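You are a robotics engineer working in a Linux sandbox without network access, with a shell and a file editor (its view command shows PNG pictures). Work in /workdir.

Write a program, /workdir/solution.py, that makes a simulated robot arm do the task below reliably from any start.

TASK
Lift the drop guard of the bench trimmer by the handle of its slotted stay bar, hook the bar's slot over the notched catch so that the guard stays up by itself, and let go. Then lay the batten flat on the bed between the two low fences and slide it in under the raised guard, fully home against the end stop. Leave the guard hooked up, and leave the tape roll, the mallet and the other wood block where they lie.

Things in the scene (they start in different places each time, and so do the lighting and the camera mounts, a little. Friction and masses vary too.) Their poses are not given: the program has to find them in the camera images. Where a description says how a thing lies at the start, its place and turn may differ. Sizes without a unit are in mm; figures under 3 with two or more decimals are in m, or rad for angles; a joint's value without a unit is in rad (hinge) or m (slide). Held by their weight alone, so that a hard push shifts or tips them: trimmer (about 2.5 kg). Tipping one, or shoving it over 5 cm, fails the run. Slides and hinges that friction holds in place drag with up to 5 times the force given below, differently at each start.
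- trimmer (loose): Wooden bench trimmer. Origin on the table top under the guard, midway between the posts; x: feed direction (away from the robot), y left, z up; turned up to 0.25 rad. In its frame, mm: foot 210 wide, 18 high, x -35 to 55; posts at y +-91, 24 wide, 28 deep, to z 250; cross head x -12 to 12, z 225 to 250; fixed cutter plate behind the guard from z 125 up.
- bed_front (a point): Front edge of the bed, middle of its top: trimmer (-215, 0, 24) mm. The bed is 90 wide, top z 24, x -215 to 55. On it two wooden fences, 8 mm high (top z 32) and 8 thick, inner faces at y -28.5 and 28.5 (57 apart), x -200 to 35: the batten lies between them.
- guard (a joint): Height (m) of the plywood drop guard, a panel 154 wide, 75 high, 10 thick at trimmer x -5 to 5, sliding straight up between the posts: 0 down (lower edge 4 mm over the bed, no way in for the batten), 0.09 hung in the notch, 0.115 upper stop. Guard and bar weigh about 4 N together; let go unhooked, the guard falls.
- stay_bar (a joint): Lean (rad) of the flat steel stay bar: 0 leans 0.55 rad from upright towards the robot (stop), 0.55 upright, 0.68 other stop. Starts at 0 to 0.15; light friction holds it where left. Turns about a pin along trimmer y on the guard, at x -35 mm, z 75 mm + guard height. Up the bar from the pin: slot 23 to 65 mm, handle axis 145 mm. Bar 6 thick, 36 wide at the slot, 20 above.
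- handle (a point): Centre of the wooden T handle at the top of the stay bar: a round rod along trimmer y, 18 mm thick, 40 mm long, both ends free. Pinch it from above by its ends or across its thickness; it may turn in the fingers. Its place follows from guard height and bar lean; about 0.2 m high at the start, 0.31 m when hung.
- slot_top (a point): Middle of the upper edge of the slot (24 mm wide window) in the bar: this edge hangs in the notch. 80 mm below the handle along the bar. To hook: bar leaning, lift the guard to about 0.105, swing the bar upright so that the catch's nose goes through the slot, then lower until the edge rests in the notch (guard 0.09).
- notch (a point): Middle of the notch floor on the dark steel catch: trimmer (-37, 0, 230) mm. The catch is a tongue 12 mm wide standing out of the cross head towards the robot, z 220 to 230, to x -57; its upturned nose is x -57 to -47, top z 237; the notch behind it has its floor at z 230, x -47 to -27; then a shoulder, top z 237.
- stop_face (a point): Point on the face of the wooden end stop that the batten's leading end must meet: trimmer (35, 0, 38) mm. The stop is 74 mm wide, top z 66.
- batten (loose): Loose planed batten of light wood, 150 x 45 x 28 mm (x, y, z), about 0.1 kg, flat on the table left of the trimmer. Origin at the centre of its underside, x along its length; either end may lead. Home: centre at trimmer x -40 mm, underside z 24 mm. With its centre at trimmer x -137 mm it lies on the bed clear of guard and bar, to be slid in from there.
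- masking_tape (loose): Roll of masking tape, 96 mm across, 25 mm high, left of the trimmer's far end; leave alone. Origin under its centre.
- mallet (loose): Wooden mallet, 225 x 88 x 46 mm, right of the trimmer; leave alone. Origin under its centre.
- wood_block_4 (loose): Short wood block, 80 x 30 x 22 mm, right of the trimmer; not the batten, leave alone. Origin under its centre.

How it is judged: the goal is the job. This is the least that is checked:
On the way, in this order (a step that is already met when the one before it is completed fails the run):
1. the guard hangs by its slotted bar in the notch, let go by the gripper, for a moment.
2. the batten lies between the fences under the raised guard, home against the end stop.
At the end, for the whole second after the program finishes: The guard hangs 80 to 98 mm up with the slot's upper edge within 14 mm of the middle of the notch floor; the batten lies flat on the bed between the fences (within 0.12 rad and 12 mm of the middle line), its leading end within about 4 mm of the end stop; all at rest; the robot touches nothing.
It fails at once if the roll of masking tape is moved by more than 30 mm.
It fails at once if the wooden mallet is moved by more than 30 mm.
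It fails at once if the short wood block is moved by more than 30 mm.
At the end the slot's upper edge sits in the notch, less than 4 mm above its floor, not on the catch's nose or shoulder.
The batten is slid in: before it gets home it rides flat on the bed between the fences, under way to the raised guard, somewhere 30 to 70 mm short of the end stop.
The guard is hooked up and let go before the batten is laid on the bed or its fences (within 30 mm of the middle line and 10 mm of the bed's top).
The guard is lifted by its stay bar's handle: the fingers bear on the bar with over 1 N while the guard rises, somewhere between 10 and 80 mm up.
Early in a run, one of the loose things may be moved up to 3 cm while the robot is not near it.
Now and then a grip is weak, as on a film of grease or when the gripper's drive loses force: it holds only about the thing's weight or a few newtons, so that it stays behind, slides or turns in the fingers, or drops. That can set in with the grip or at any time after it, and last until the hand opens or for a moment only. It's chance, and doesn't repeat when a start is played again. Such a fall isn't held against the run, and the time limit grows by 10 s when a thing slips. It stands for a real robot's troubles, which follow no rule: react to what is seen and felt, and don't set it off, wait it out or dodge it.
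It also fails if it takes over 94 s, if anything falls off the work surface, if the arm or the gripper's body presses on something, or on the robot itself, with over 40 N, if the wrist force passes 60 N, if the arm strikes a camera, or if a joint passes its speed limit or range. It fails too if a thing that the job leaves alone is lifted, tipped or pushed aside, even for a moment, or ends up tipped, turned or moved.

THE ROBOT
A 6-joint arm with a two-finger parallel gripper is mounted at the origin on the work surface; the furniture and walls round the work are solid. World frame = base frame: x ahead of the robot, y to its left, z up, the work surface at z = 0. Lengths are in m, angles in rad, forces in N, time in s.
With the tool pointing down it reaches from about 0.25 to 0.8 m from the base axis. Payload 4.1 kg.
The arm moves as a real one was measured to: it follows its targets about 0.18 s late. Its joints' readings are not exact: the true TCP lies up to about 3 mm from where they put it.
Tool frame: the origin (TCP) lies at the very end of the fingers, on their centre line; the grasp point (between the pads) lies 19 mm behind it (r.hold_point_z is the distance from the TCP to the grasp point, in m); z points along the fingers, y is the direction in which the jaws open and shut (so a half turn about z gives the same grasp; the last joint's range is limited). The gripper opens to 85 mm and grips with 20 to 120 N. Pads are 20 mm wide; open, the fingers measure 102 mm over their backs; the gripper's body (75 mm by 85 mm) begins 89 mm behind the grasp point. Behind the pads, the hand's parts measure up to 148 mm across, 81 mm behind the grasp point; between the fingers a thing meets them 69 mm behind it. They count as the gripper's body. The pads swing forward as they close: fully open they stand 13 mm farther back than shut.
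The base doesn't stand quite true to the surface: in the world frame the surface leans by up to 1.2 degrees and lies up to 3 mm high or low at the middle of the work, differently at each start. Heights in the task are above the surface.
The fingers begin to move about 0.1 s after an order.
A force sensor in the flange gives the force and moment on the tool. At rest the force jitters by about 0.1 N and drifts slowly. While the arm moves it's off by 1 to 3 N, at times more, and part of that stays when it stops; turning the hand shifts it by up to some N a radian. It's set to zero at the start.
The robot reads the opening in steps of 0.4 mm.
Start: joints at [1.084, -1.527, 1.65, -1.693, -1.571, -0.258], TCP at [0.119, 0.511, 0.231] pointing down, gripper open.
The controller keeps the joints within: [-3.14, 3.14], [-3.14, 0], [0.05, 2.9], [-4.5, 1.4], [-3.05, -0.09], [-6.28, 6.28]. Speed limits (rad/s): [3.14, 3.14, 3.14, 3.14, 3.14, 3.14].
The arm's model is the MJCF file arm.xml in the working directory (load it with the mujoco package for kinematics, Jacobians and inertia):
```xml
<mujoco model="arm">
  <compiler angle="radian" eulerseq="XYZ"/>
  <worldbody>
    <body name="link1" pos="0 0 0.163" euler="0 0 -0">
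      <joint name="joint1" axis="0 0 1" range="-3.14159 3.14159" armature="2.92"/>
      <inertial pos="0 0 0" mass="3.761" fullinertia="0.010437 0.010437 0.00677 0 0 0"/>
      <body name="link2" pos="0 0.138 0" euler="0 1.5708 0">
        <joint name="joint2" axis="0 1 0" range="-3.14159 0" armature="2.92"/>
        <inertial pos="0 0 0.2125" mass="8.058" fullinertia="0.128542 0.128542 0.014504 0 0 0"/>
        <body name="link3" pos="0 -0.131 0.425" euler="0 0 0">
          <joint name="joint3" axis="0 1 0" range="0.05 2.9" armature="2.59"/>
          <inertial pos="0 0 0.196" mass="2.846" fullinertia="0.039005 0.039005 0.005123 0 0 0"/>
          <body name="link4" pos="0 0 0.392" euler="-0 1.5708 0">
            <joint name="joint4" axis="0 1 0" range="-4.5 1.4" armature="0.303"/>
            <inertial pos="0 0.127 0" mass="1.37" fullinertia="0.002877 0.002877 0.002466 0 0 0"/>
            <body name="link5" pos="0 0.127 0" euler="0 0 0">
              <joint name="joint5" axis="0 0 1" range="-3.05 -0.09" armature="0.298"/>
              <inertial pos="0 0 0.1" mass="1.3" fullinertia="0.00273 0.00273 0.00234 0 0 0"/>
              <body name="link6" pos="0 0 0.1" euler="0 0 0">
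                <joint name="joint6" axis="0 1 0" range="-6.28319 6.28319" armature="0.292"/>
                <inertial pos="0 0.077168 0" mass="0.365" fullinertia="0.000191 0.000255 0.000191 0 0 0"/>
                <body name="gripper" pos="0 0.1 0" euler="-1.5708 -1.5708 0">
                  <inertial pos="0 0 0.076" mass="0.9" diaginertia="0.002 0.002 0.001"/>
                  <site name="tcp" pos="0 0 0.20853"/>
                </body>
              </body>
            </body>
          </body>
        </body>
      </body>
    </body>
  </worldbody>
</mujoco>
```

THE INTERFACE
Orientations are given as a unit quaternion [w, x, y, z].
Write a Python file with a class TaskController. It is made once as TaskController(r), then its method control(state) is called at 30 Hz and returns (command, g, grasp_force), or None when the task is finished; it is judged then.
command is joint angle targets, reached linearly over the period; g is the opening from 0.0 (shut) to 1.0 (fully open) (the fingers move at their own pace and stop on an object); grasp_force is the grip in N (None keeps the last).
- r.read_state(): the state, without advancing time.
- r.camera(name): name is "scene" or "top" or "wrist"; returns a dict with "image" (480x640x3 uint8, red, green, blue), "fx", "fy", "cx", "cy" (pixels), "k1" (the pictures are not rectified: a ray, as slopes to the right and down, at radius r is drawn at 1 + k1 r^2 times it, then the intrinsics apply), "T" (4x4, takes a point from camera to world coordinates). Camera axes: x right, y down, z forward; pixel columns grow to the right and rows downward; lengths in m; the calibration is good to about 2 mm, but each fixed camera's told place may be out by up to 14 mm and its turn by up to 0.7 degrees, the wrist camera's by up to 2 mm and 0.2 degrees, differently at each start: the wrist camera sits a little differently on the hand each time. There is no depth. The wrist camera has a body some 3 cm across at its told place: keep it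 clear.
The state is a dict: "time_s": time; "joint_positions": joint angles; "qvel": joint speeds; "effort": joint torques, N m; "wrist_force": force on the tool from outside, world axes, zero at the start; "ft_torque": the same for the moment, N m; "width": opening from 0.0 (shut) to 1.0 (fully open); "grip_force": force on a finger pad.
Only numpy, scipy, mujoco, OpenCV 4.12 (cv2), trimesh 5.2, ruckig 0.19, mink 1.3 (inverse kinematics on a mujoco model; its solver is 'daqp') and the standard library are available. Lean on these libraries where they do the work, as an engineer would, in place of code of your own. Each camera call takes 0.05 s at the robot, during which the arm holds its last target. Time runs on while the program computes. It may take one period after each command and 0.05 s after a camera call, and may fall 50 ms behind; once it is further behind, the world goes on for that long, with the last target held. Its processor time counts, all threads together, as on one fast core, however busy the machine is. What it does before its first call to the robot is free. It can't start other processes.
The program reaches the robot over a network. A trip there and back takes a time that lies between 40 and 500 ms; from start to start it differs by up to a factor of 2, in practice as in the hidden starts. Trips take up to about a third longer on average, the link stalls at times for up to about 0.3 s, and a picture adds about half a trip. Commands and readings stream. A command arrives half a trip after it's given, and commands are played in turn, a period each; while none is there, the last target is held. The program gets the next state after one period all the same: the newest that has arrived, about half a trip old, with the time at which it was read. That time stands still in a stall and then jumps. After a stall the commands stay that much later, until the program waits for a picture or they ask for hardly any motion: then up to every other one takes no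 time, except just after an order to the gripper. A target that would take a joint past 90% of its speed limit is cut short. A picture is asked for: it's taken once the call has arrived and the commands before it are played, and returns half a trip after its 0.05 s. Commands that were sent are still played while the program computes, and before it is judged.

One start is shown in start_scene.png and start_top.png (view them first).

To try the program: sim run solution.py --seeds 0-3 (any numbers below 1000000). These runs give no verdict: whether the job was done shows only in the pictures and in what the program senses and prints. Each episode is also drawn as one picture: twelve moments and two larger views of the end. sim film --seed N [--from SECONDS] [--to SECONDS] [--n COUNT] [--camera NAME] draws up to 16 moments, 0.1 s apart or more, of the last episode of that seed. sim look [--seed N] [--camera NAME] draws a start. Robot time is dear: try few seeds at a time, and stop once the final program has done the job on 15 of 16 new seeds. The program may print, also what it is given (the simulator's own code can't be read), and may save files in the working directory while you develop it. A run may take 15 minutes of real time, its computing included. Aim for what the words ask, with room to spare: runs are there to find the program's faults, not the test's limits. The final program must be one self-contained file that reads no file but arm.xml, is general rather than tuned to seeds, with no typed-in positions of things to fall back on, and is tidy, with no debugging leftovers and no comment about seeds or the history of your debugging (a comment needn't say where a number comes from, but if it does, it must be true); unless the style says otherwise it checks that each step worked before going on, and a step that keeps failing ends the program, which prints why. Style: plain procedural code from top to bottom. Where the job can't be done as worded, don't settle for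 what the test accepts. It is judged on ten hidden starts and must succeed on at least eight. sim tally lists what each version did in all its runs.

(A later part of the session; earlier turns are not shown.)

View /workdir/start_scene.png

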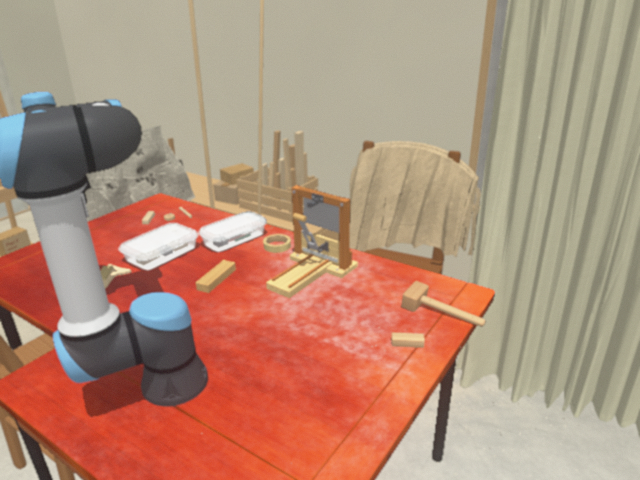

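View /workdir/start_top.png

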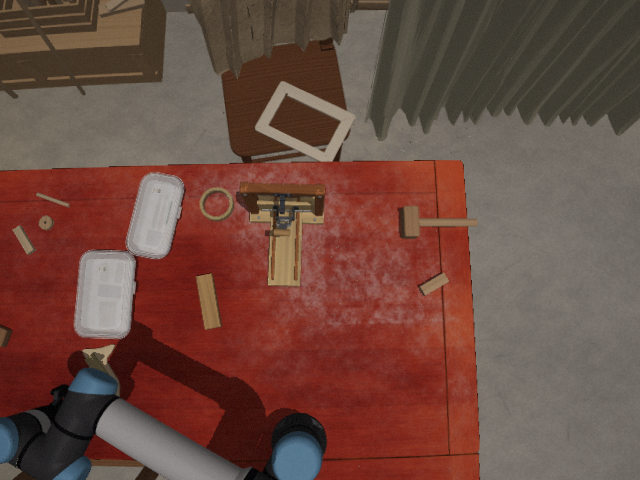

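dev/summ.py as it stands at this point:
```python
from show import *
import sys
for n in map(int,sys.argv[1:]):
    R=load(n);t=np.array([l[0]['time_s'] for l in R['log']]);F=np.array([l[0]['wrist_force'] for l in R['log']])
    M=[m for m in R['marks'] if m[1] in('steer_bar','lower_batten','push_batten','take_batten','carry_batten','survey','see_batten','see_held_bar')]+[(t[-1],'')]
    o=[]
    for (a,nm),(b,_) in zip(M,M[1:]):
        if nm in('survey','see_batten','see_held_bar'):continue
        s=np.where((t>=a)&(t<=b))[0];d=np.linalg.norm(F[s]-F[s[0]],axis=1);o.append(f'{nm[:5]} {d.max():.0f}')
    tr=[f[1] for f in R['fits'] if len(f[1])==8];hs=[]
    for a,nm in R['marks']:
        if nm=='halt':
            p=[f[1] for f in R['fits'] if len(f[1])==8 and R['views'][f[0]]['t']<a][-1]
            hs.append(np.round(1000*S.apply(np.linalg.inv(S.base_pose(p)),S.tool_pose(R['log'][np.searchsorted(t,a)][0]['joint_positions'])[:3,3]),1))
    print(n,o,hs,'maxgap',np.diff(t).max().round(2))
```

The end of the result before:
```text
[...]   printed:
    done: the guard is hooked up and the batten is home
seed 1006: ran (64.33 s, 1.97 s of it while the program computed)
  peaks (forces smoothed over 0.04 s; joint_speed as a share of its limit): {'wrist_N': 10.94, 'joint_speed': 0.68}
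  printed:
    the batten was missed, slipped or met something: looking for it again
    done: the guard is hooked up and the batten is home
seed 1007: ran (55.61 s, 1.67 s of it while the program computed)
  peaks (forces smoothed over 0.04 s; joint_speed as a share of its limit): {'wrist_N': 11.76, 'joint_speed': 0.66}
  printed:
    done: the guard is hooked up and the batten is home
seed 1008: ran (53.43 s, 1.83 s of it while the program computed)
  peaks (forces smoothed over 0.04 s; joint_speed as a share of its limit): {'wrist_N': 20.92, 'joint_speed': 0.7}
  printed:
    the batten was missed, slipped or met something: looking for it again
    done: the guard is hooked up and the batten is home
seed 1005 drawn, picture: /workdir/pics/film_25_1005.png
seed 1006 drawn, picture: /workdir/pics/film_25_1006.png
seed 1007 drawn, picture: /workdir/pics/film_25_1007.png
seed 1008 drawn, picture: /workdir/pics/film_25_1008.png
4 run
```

```bash
cd /workdir; cat > dev/ends.py <<'E'
import cv2,numpy as np,sys,glob
out=[]
for s in sys.argv[1:]:
    im=cv2.imread(sorted(glob.glob(f'pics/film_*_{s}.png'))[0]);a=im[675:1025,0:600].copy()
    cv2.putText(a,s,(10,340),0,.8,(0,255,255),2);out.append(cv2.resize(a,None,fx=.9,fy=.9))
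cv2.imwrite('/tmp/m.png',np.vstack([np.hstack(out[i:i+4]) for i in range(0,len(out),4)]))
E
python dev/ends.py $(seq 1001 1008); sim film --seed 1002 --from 28 --to 39 --n 12 --camera wrist; sim film --seed 1008 --from 27 --to 37 --n 12 --camera wrist;  sim film --seed 1006 --from 24 --to 36 --n 12 --camera wrist
```

View /tmp/m.png

```text
picture: /workdir/pics/part_0_1002.png
picture: /workdir/pics/part_1_1008.png
picture: /workdir/pics/part_2_1006.png
```

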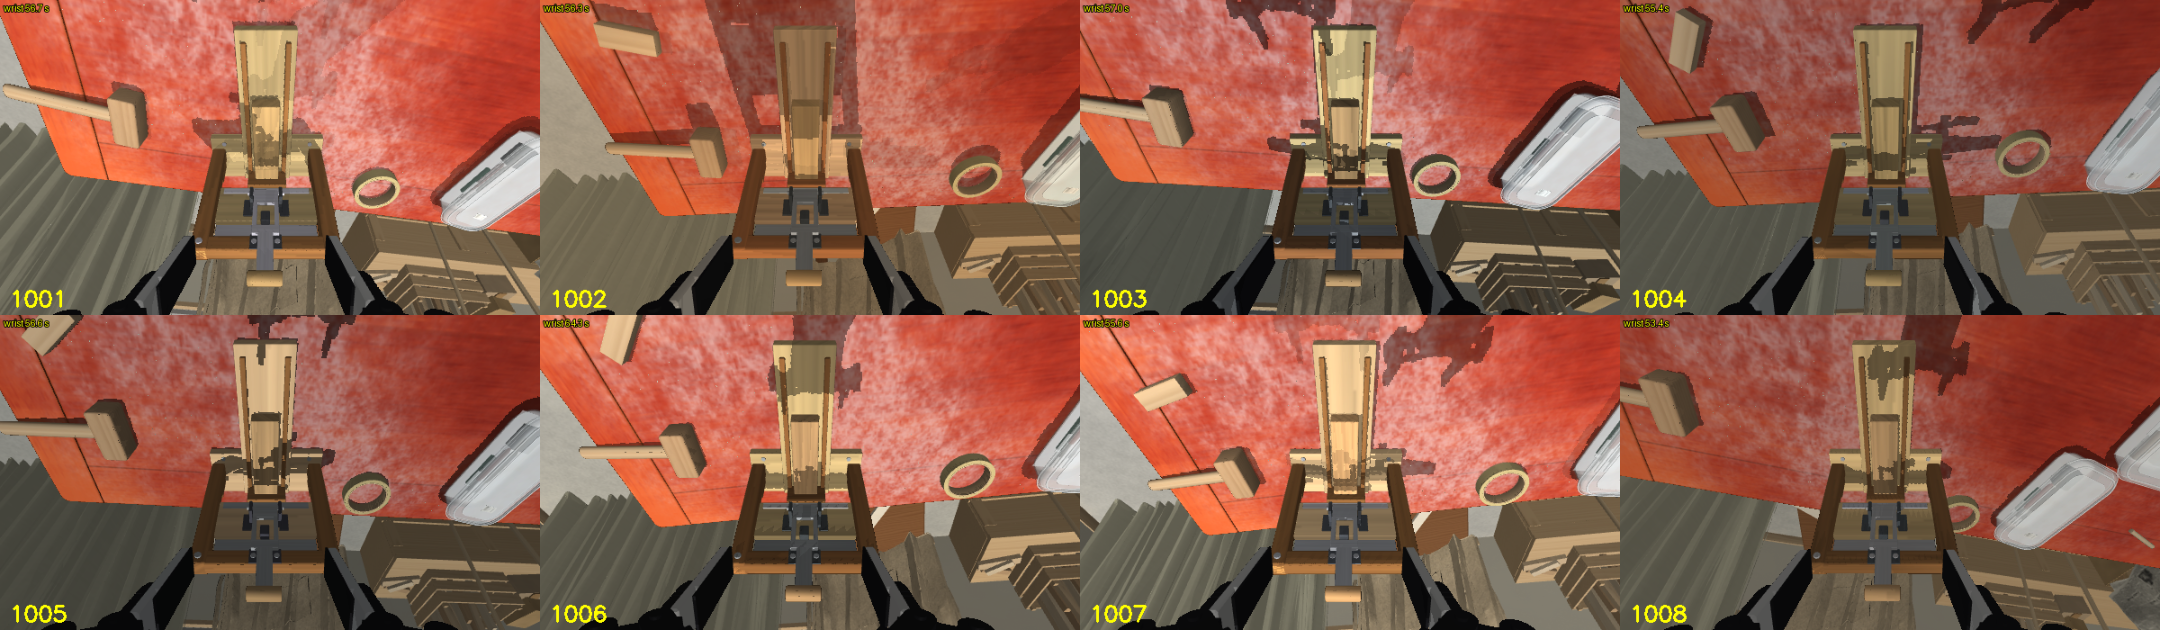

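View /workdir/pics/part_0_1002.png

View /workdir/pics/part_1_1008.png

View /workdir/pics/part_2_1006.png

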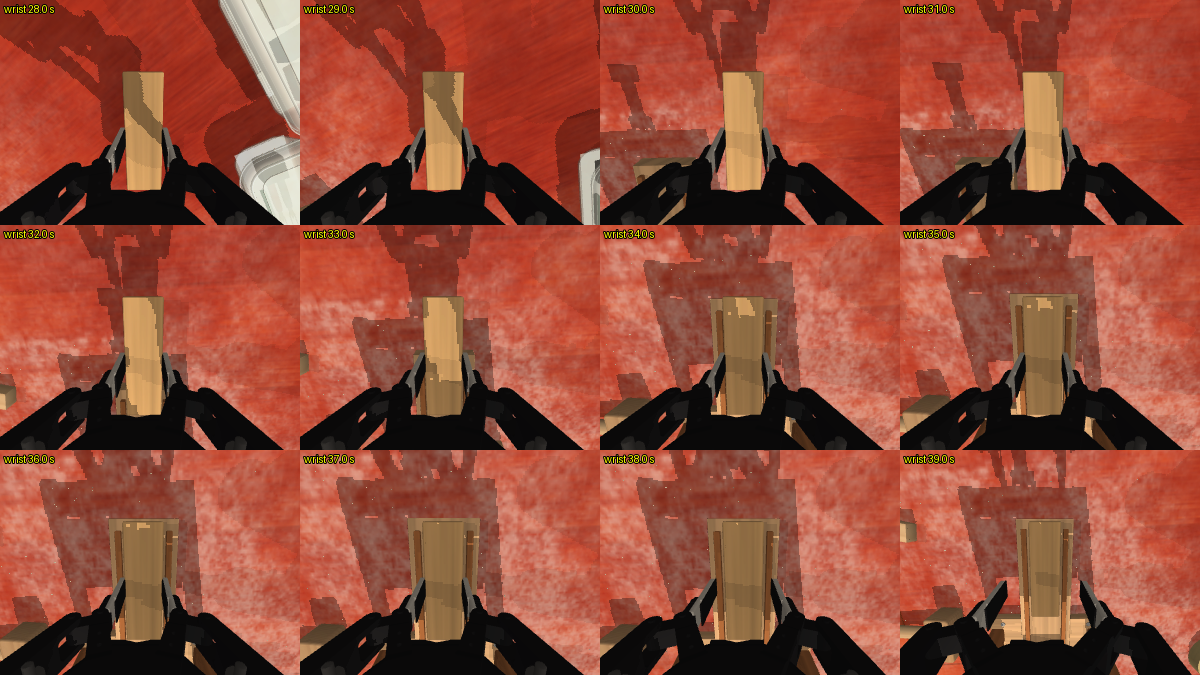

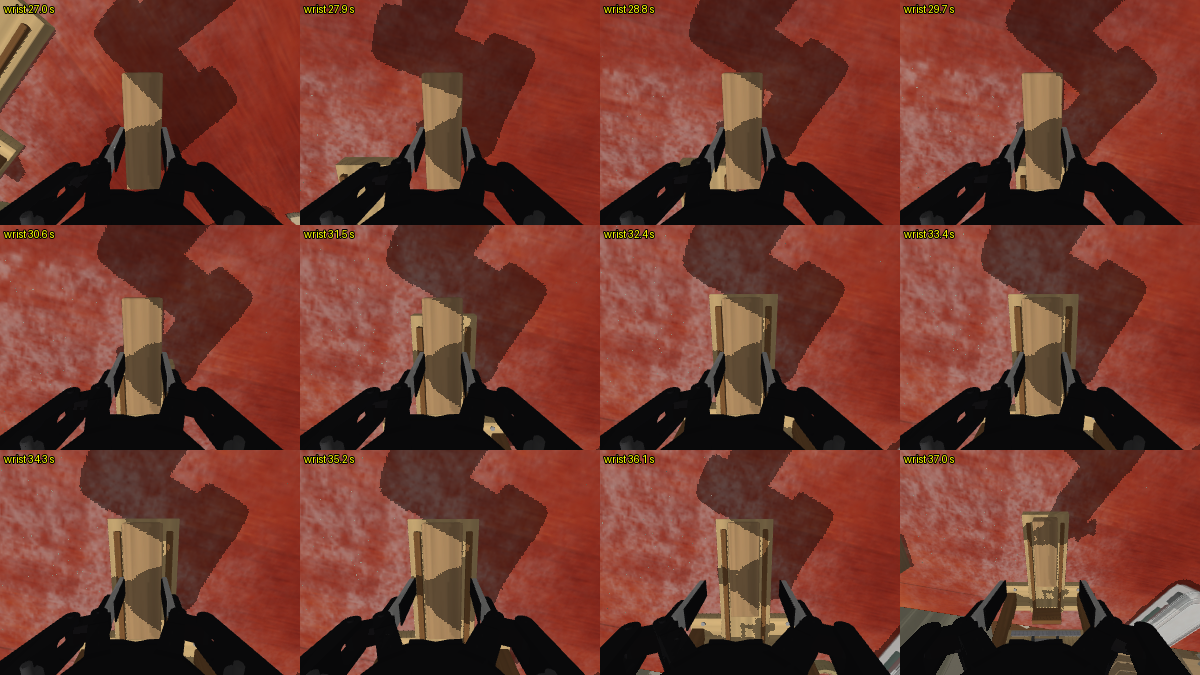

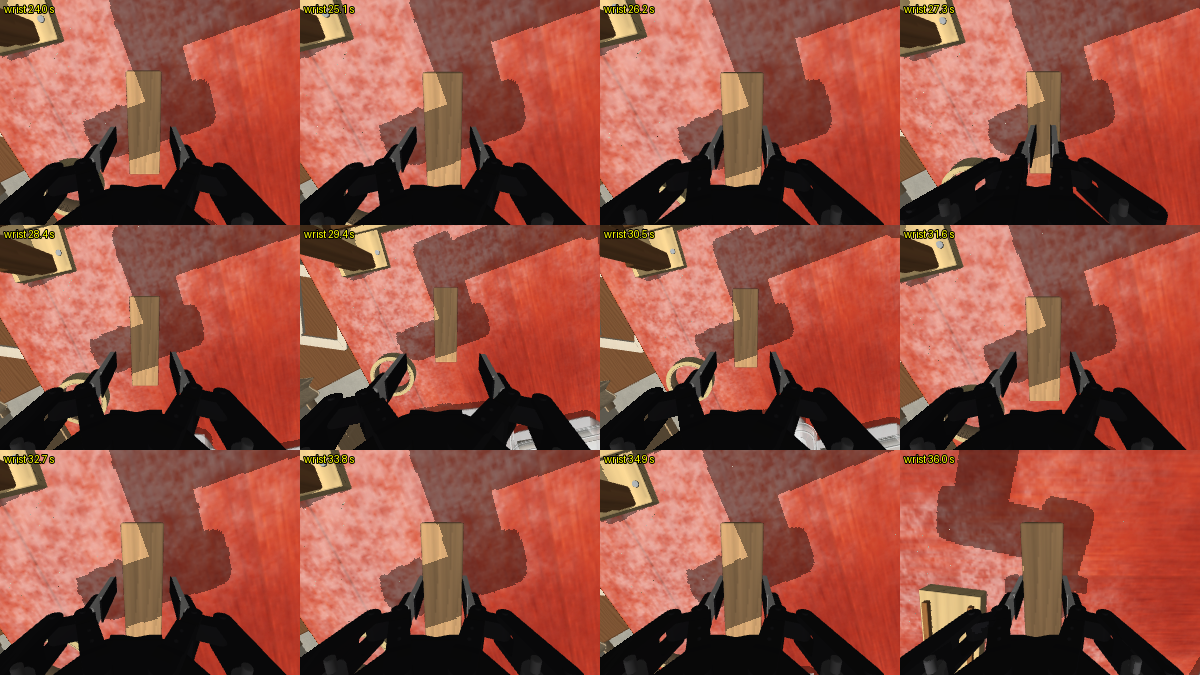

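```bash
cd /workdir; sim run dev/wrap.py --seeds 1002 | tail -22; cd dev; python summ.py 12 13 14
```

```text
    14.9-16.9 steer_bar -> True
       v6 fit [0] [ 0.6107 -0.1299  0.0011 -0.0645  0.0072 -0.0058 -0.0001  0.0355] [0.78]
       v6 fit [0] [ 0.6109 -0.1299  0.0013 -0.0648  0.0052 -0.0059  0.09    0.496 ] [0.91]
       v6 fit [1, 2, 3] [ 0.6109 -0.1299  0.0013 -0.0648  0.0052 -0.0059  0.0893  0.5194] [0.99 0.86 0.98]
    0.0-19.9 hook_guard -> [ 0.6109 -0.1299  0.0013 -0.0648  0.0052 -0.0059  0.0893  0.5194]
       v7 fit [0] [-0.2589  0.4069 -0.0012 -0.6213  0.      0.    ] [1.]
    26.2-26.9 grip -> True
    22.8-26.9 take_batten -> True
    26.9-34.4 carry_batten -> True
    34.4-39.6 lower_batten -> True
       v8 fit [0] [ 0.6104 -0.1306  0.0013 -0.0655  0.0052 -0.0059  0.0893  0.5194] [0.84]
       v8 fit [0] [-0.1372  0.0004  0.024   0.0034  0.      0.    ] [0.9]
    42.2-53.8 push_batten -> True
       v9 fit [0] [ 0.611  -0.1307  0.0013 -0.0655  0.0052 -0.0059  0.0893  0.5194] [0.88]
       v9 fit [0] [-0.0393 -0.0002  0.024   0.0018  0.      0.    ] [0.86]
       v10 fit [0] [ 0.6115 -0.13    0.0011 -0.0646  0.0078 -0.0055  0.0893  0.5194] [0.88]
       v10 fit [0] [ 0.6114 -0.13    0.0012 -0.0646  0.0075 -0.0056  0.09    0.508 ] [0.87]
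       v10 fit [1, 2, 3] [ 0.6114 -0.1298  0.0012 -0.0646  0.0075 -0.0056  0.0891  0.5163] [1.   0.86 1.  ]
    done: the guard is hooked up and the batten is home
    saved 14
seed 1002 drawn, picture: /workdir/pics/film_26_1002.png
1 run
12 ['steer 11', 'steer 7', 'steer 8', 'steer 4', 'steer 6', 'take_ 4', 'carry 5', 'lower 25', 'take_ 5', 'carry 6', 'lower 8', 'push_ 11'] [array([-136.9,   -9.1,   42.7]), array([-137. ,   -0. ,   34.3]), array([-124.,   -0.,   36.])] maxgap 0.56
13 ['steer 11', 'steer 7', 'steer 5', 'take_ 4', 'carry 7', 'push_ 12'] [array([-125.6,   -0. ,   36. ])] maxgap 0.68
14 ['steer 11', 'steer 4', 'steer 6', 'take_ 8', 'carry 7', 'lower 10', 'push_ 11'] [array([-137. ,    0. ,   34.5]), array([-125.4,   -0. ,   35.9])] maxgap 0.81
```

```bash
cd /workdir; sim run solution.py --seeds 1009-1012;  sim run solution.py --seeds 1013-1016; python dev/ends.py $(seq 1009 1016)
```

View /tmp/m.png

```text
seed 1009: ran (54.71 s, 1.7 s of it while the program computed)
  peaks (forces smoothed over 0.04 s; joint_speed as a share of its limit): {'wrist_N': 11.13, 'joint_speed': 0.7}
  printed:
    done: the guard is hooked up and the batten is home
seed 1010: ran (55.86 s, 1.57 s of it while the program computed)
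  peaks (forces smoothed over 0.04 s; joint_speed as a share of its limit): {'wrist_N': 9.62, 'joint_speed': 0.7}
  printed:
    done: the guard is hooked up and the batten is home
seed 1011: ran (55.38 s, 1.61 s of it while the program computed)
  peaks (forces smoothed over 0.04 s; joint_speed as a share of its limit): {'wrist_N': 11.23, 'joint_speed': 0.7}
  printed:
    done: the guard is hooked up and the batten is home
seed 1012: ran (55.83 s, 1.52 s of it while the program computed)
  peaks (forces smoothed over 0.04 s; joint_speed as a share of its limit): {'wrist_N': 10.72, 'joint_speed': 0.7}
  printed:
    done: the guard is hooked up and the batten is home
seed 1009 drawn, picture: /workdir/pics/film_30_1009.png
seed 1010 drawn, picture: /workdir/pics/film_30_1010.png
seed 1011 drawn, picture: /workdir/pics/film_30_1011.png
seed 1012 drawn, picture: /workdir/pics/film_30_1012.png
4 run
seed 1013: ran (55.48 s, 1.72 s of it while the program computed)
  peaks (forces smoothed over 0.04 s; joint_speed as a share of its limit): {'wrist_N': 10.55, 'joint_speed': 0.7}
  printed:
    done: the guard is hooked up and the batten is home
seed 1014: ran (56.83 s, 1.63 s of it while the program computed)
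  peaks (forces smoothed over 0.04 s; joint_speed as a share of its limit): {'wrist_N': 8.84, 'joint_speed': 0.69}
  printed:
    done: the guard is hooked up and the batten is home
seed 1015: ran (56.41 s, 1.81 s of it while the program computed)
  peaks (forces smoothed over 0.04 s; joint_speed as a share of its limit): {'wrist_N': 10.89, 'joint_speed': 0.68}
  printed:
    done: the guard is hooked up and the batten is home
seed 1016: ran (56.11 s, 1.71 s of it while the program computed)
  peaks (forces smoothed over 0.04 s; joint_speed as a share of its limit): {'wrist_N': 7.67, 'joint_speed': 0.66}
  printed:
    done: the guard is hooked up and the batten is home
seed 1013 drawn, picture: /workdir/pics/film_34_1013.png
seed 1014 drawn, picture: /workdir/pics/film_34_1014.png
seed 1015 drawn, picture: /workdir/pics/film_34_1015.png
seed 1016 drawn, picture: /workdir/pics/film_34_1016.png
4 run
```

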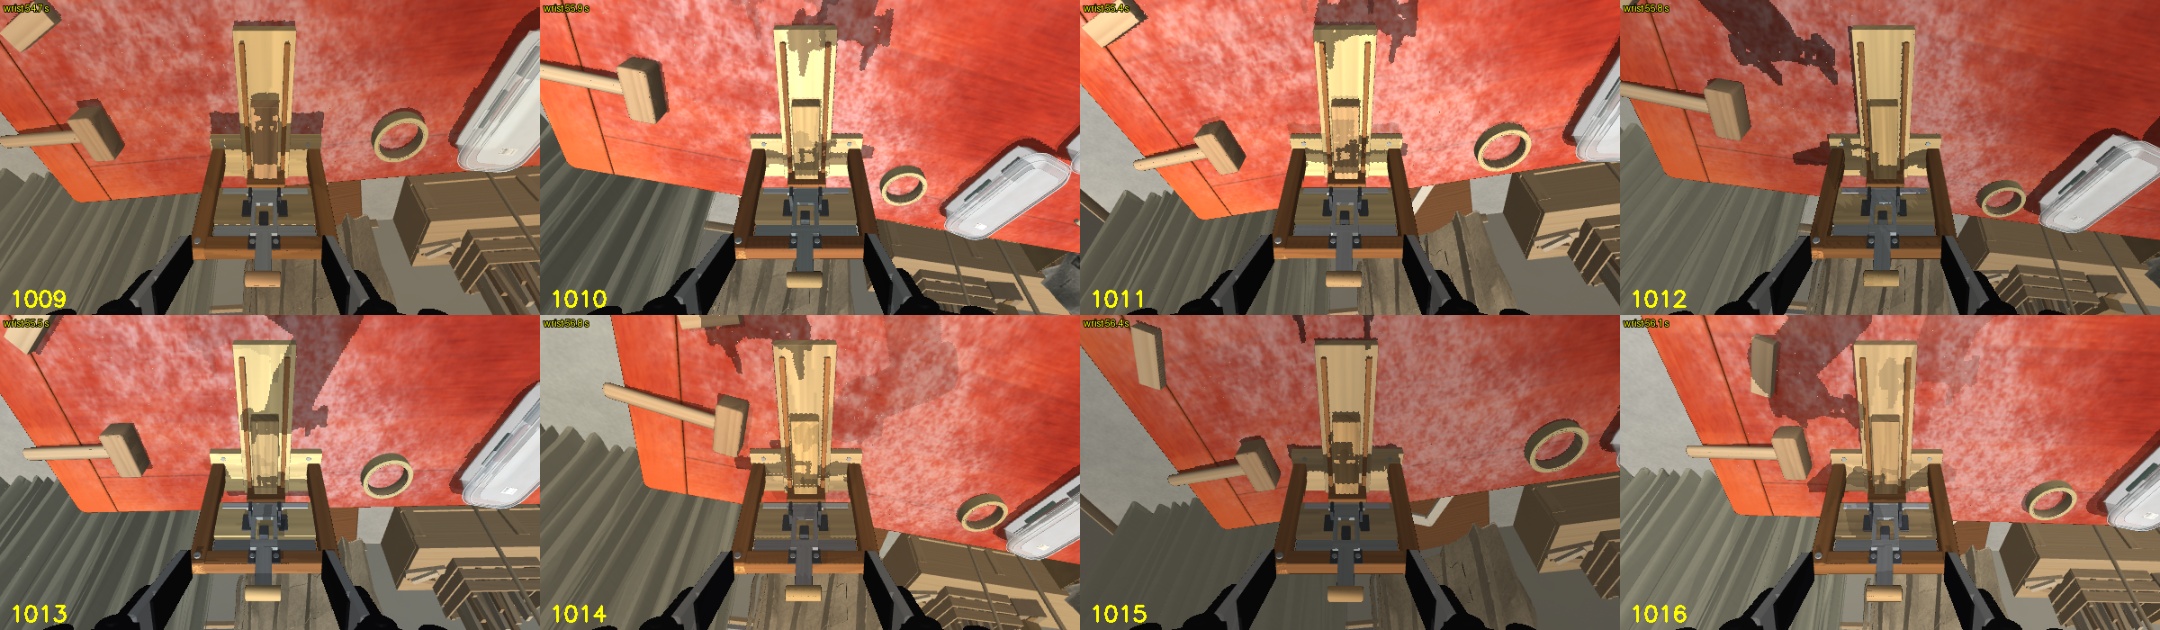

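```bash
cd /workdir; python - <<'E'
import cv2,numpy as np,glob,subprocess
a=[cv2.resize(cv2.imread(glob.glob(f'pics/film_*_{s}.png')[0])[675+70:675+240,220:370],None,fx=5,fy=5,interpolation=cv2.INTER_CUBIC) for s in (1009,1012)]
cv2.imwrite('/tmp/a.png',np.hstack(a))
out=[]
for s in range(1001,1017):
    f=subprocess.run(f'sim film --seed {s} --from 9 --to 53 --n 2 --camera top',shell=True,capture_output=True,text=True).stdout.split()[-1]
    im=cv2.imread(f);out.append(im)
print(out[0].shape)
h,w=out[0].shape[:2]
E
ls pics | tail -3; sim tally | tail -30; grep -n -i "seed\|debug" solution.py
```

View /tmp/a.png

```text
(450, 1200, 3)
part_7_1005.png
part_8_1006.png
part_9_1007.png
version 1, dev/probe0.py: 1 runs, on seeds 1; peak wrist force 0 N, highest fall 0 mm, largest shift of a thing to be left alone 0 mm
version 2, dev/probe1.py: 2 runs, on seeds 1,4; peak wrist force 2 N, highest fall 0 mm, largest shift of a thing to be left alone 0 mm
version 3, dev/wrap.py: 2 runs, on seeds 1; peak wrist force 41 N, highest fall 0 mm, largest shift of a thing to be left alone 0 mm
version 4, dev/wrap.py: 2 runs, on seeds 1-2; peak wrist force 11 N, highest fall 0 mm, largest shift of a thing to be left alone 0 mm
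version 5, dev/wrap.py: 6 runs, on seeds 11,15-16,19-20,25; peak wrist force 19 N, highest fall 23 mm, largest shift of a thing to be left alone 0 mm
version 6, dev/wrap.py: 5 runs, on seeds 23-24,27,32,1002; peak wrist force 28 N, highest fall 9 mm, largest shift of a thing to be left alone 0 mm
version 7, solution.py as it stands: 16 runs, on seeds 1001-1016; peak wrist force 28 N, highest fall 0 mm, largest shift of a thing to be left alone 0 mm
```

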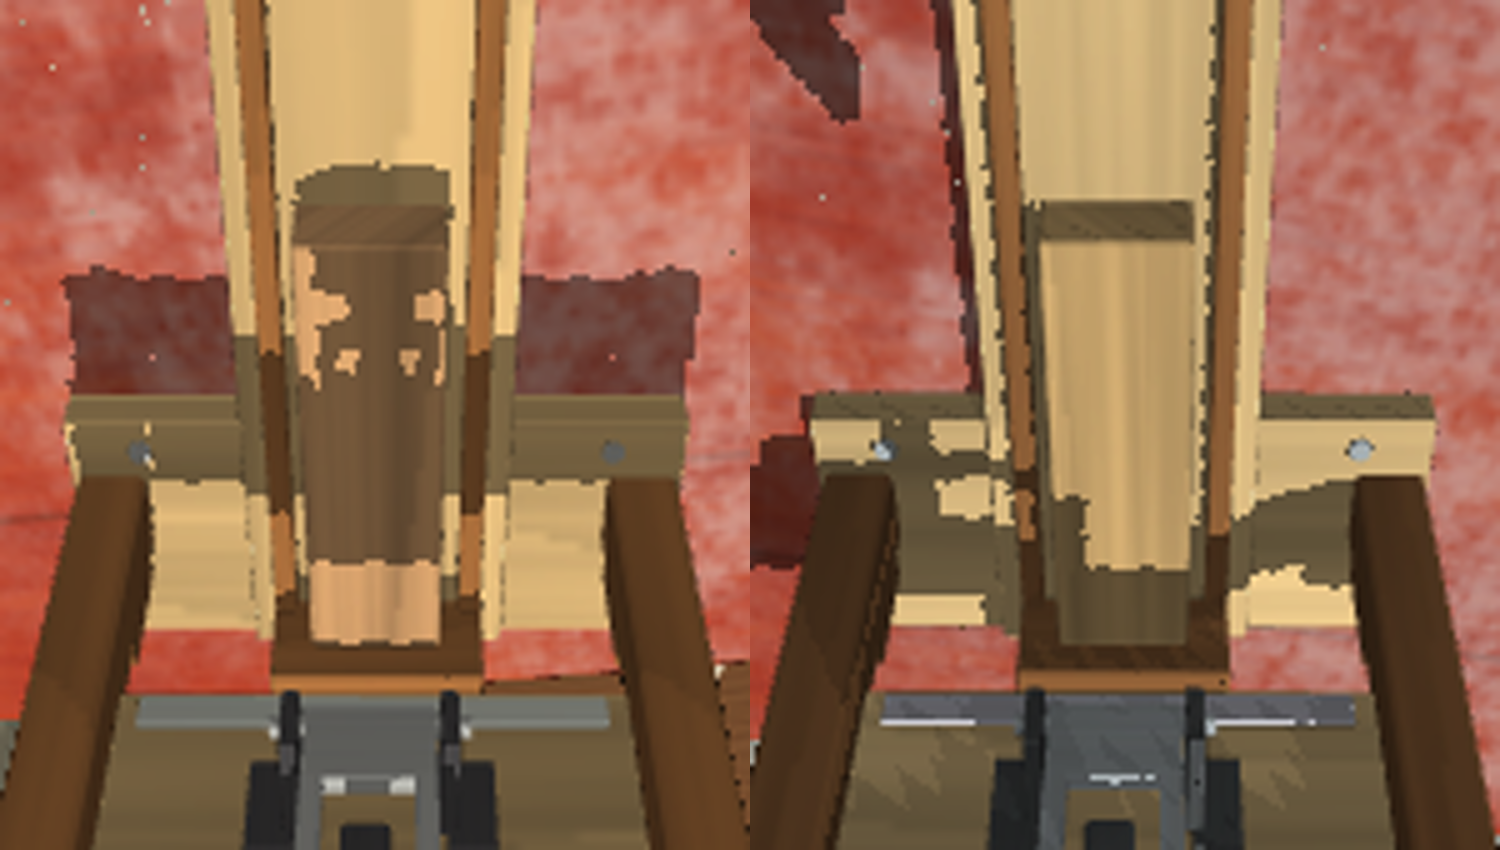

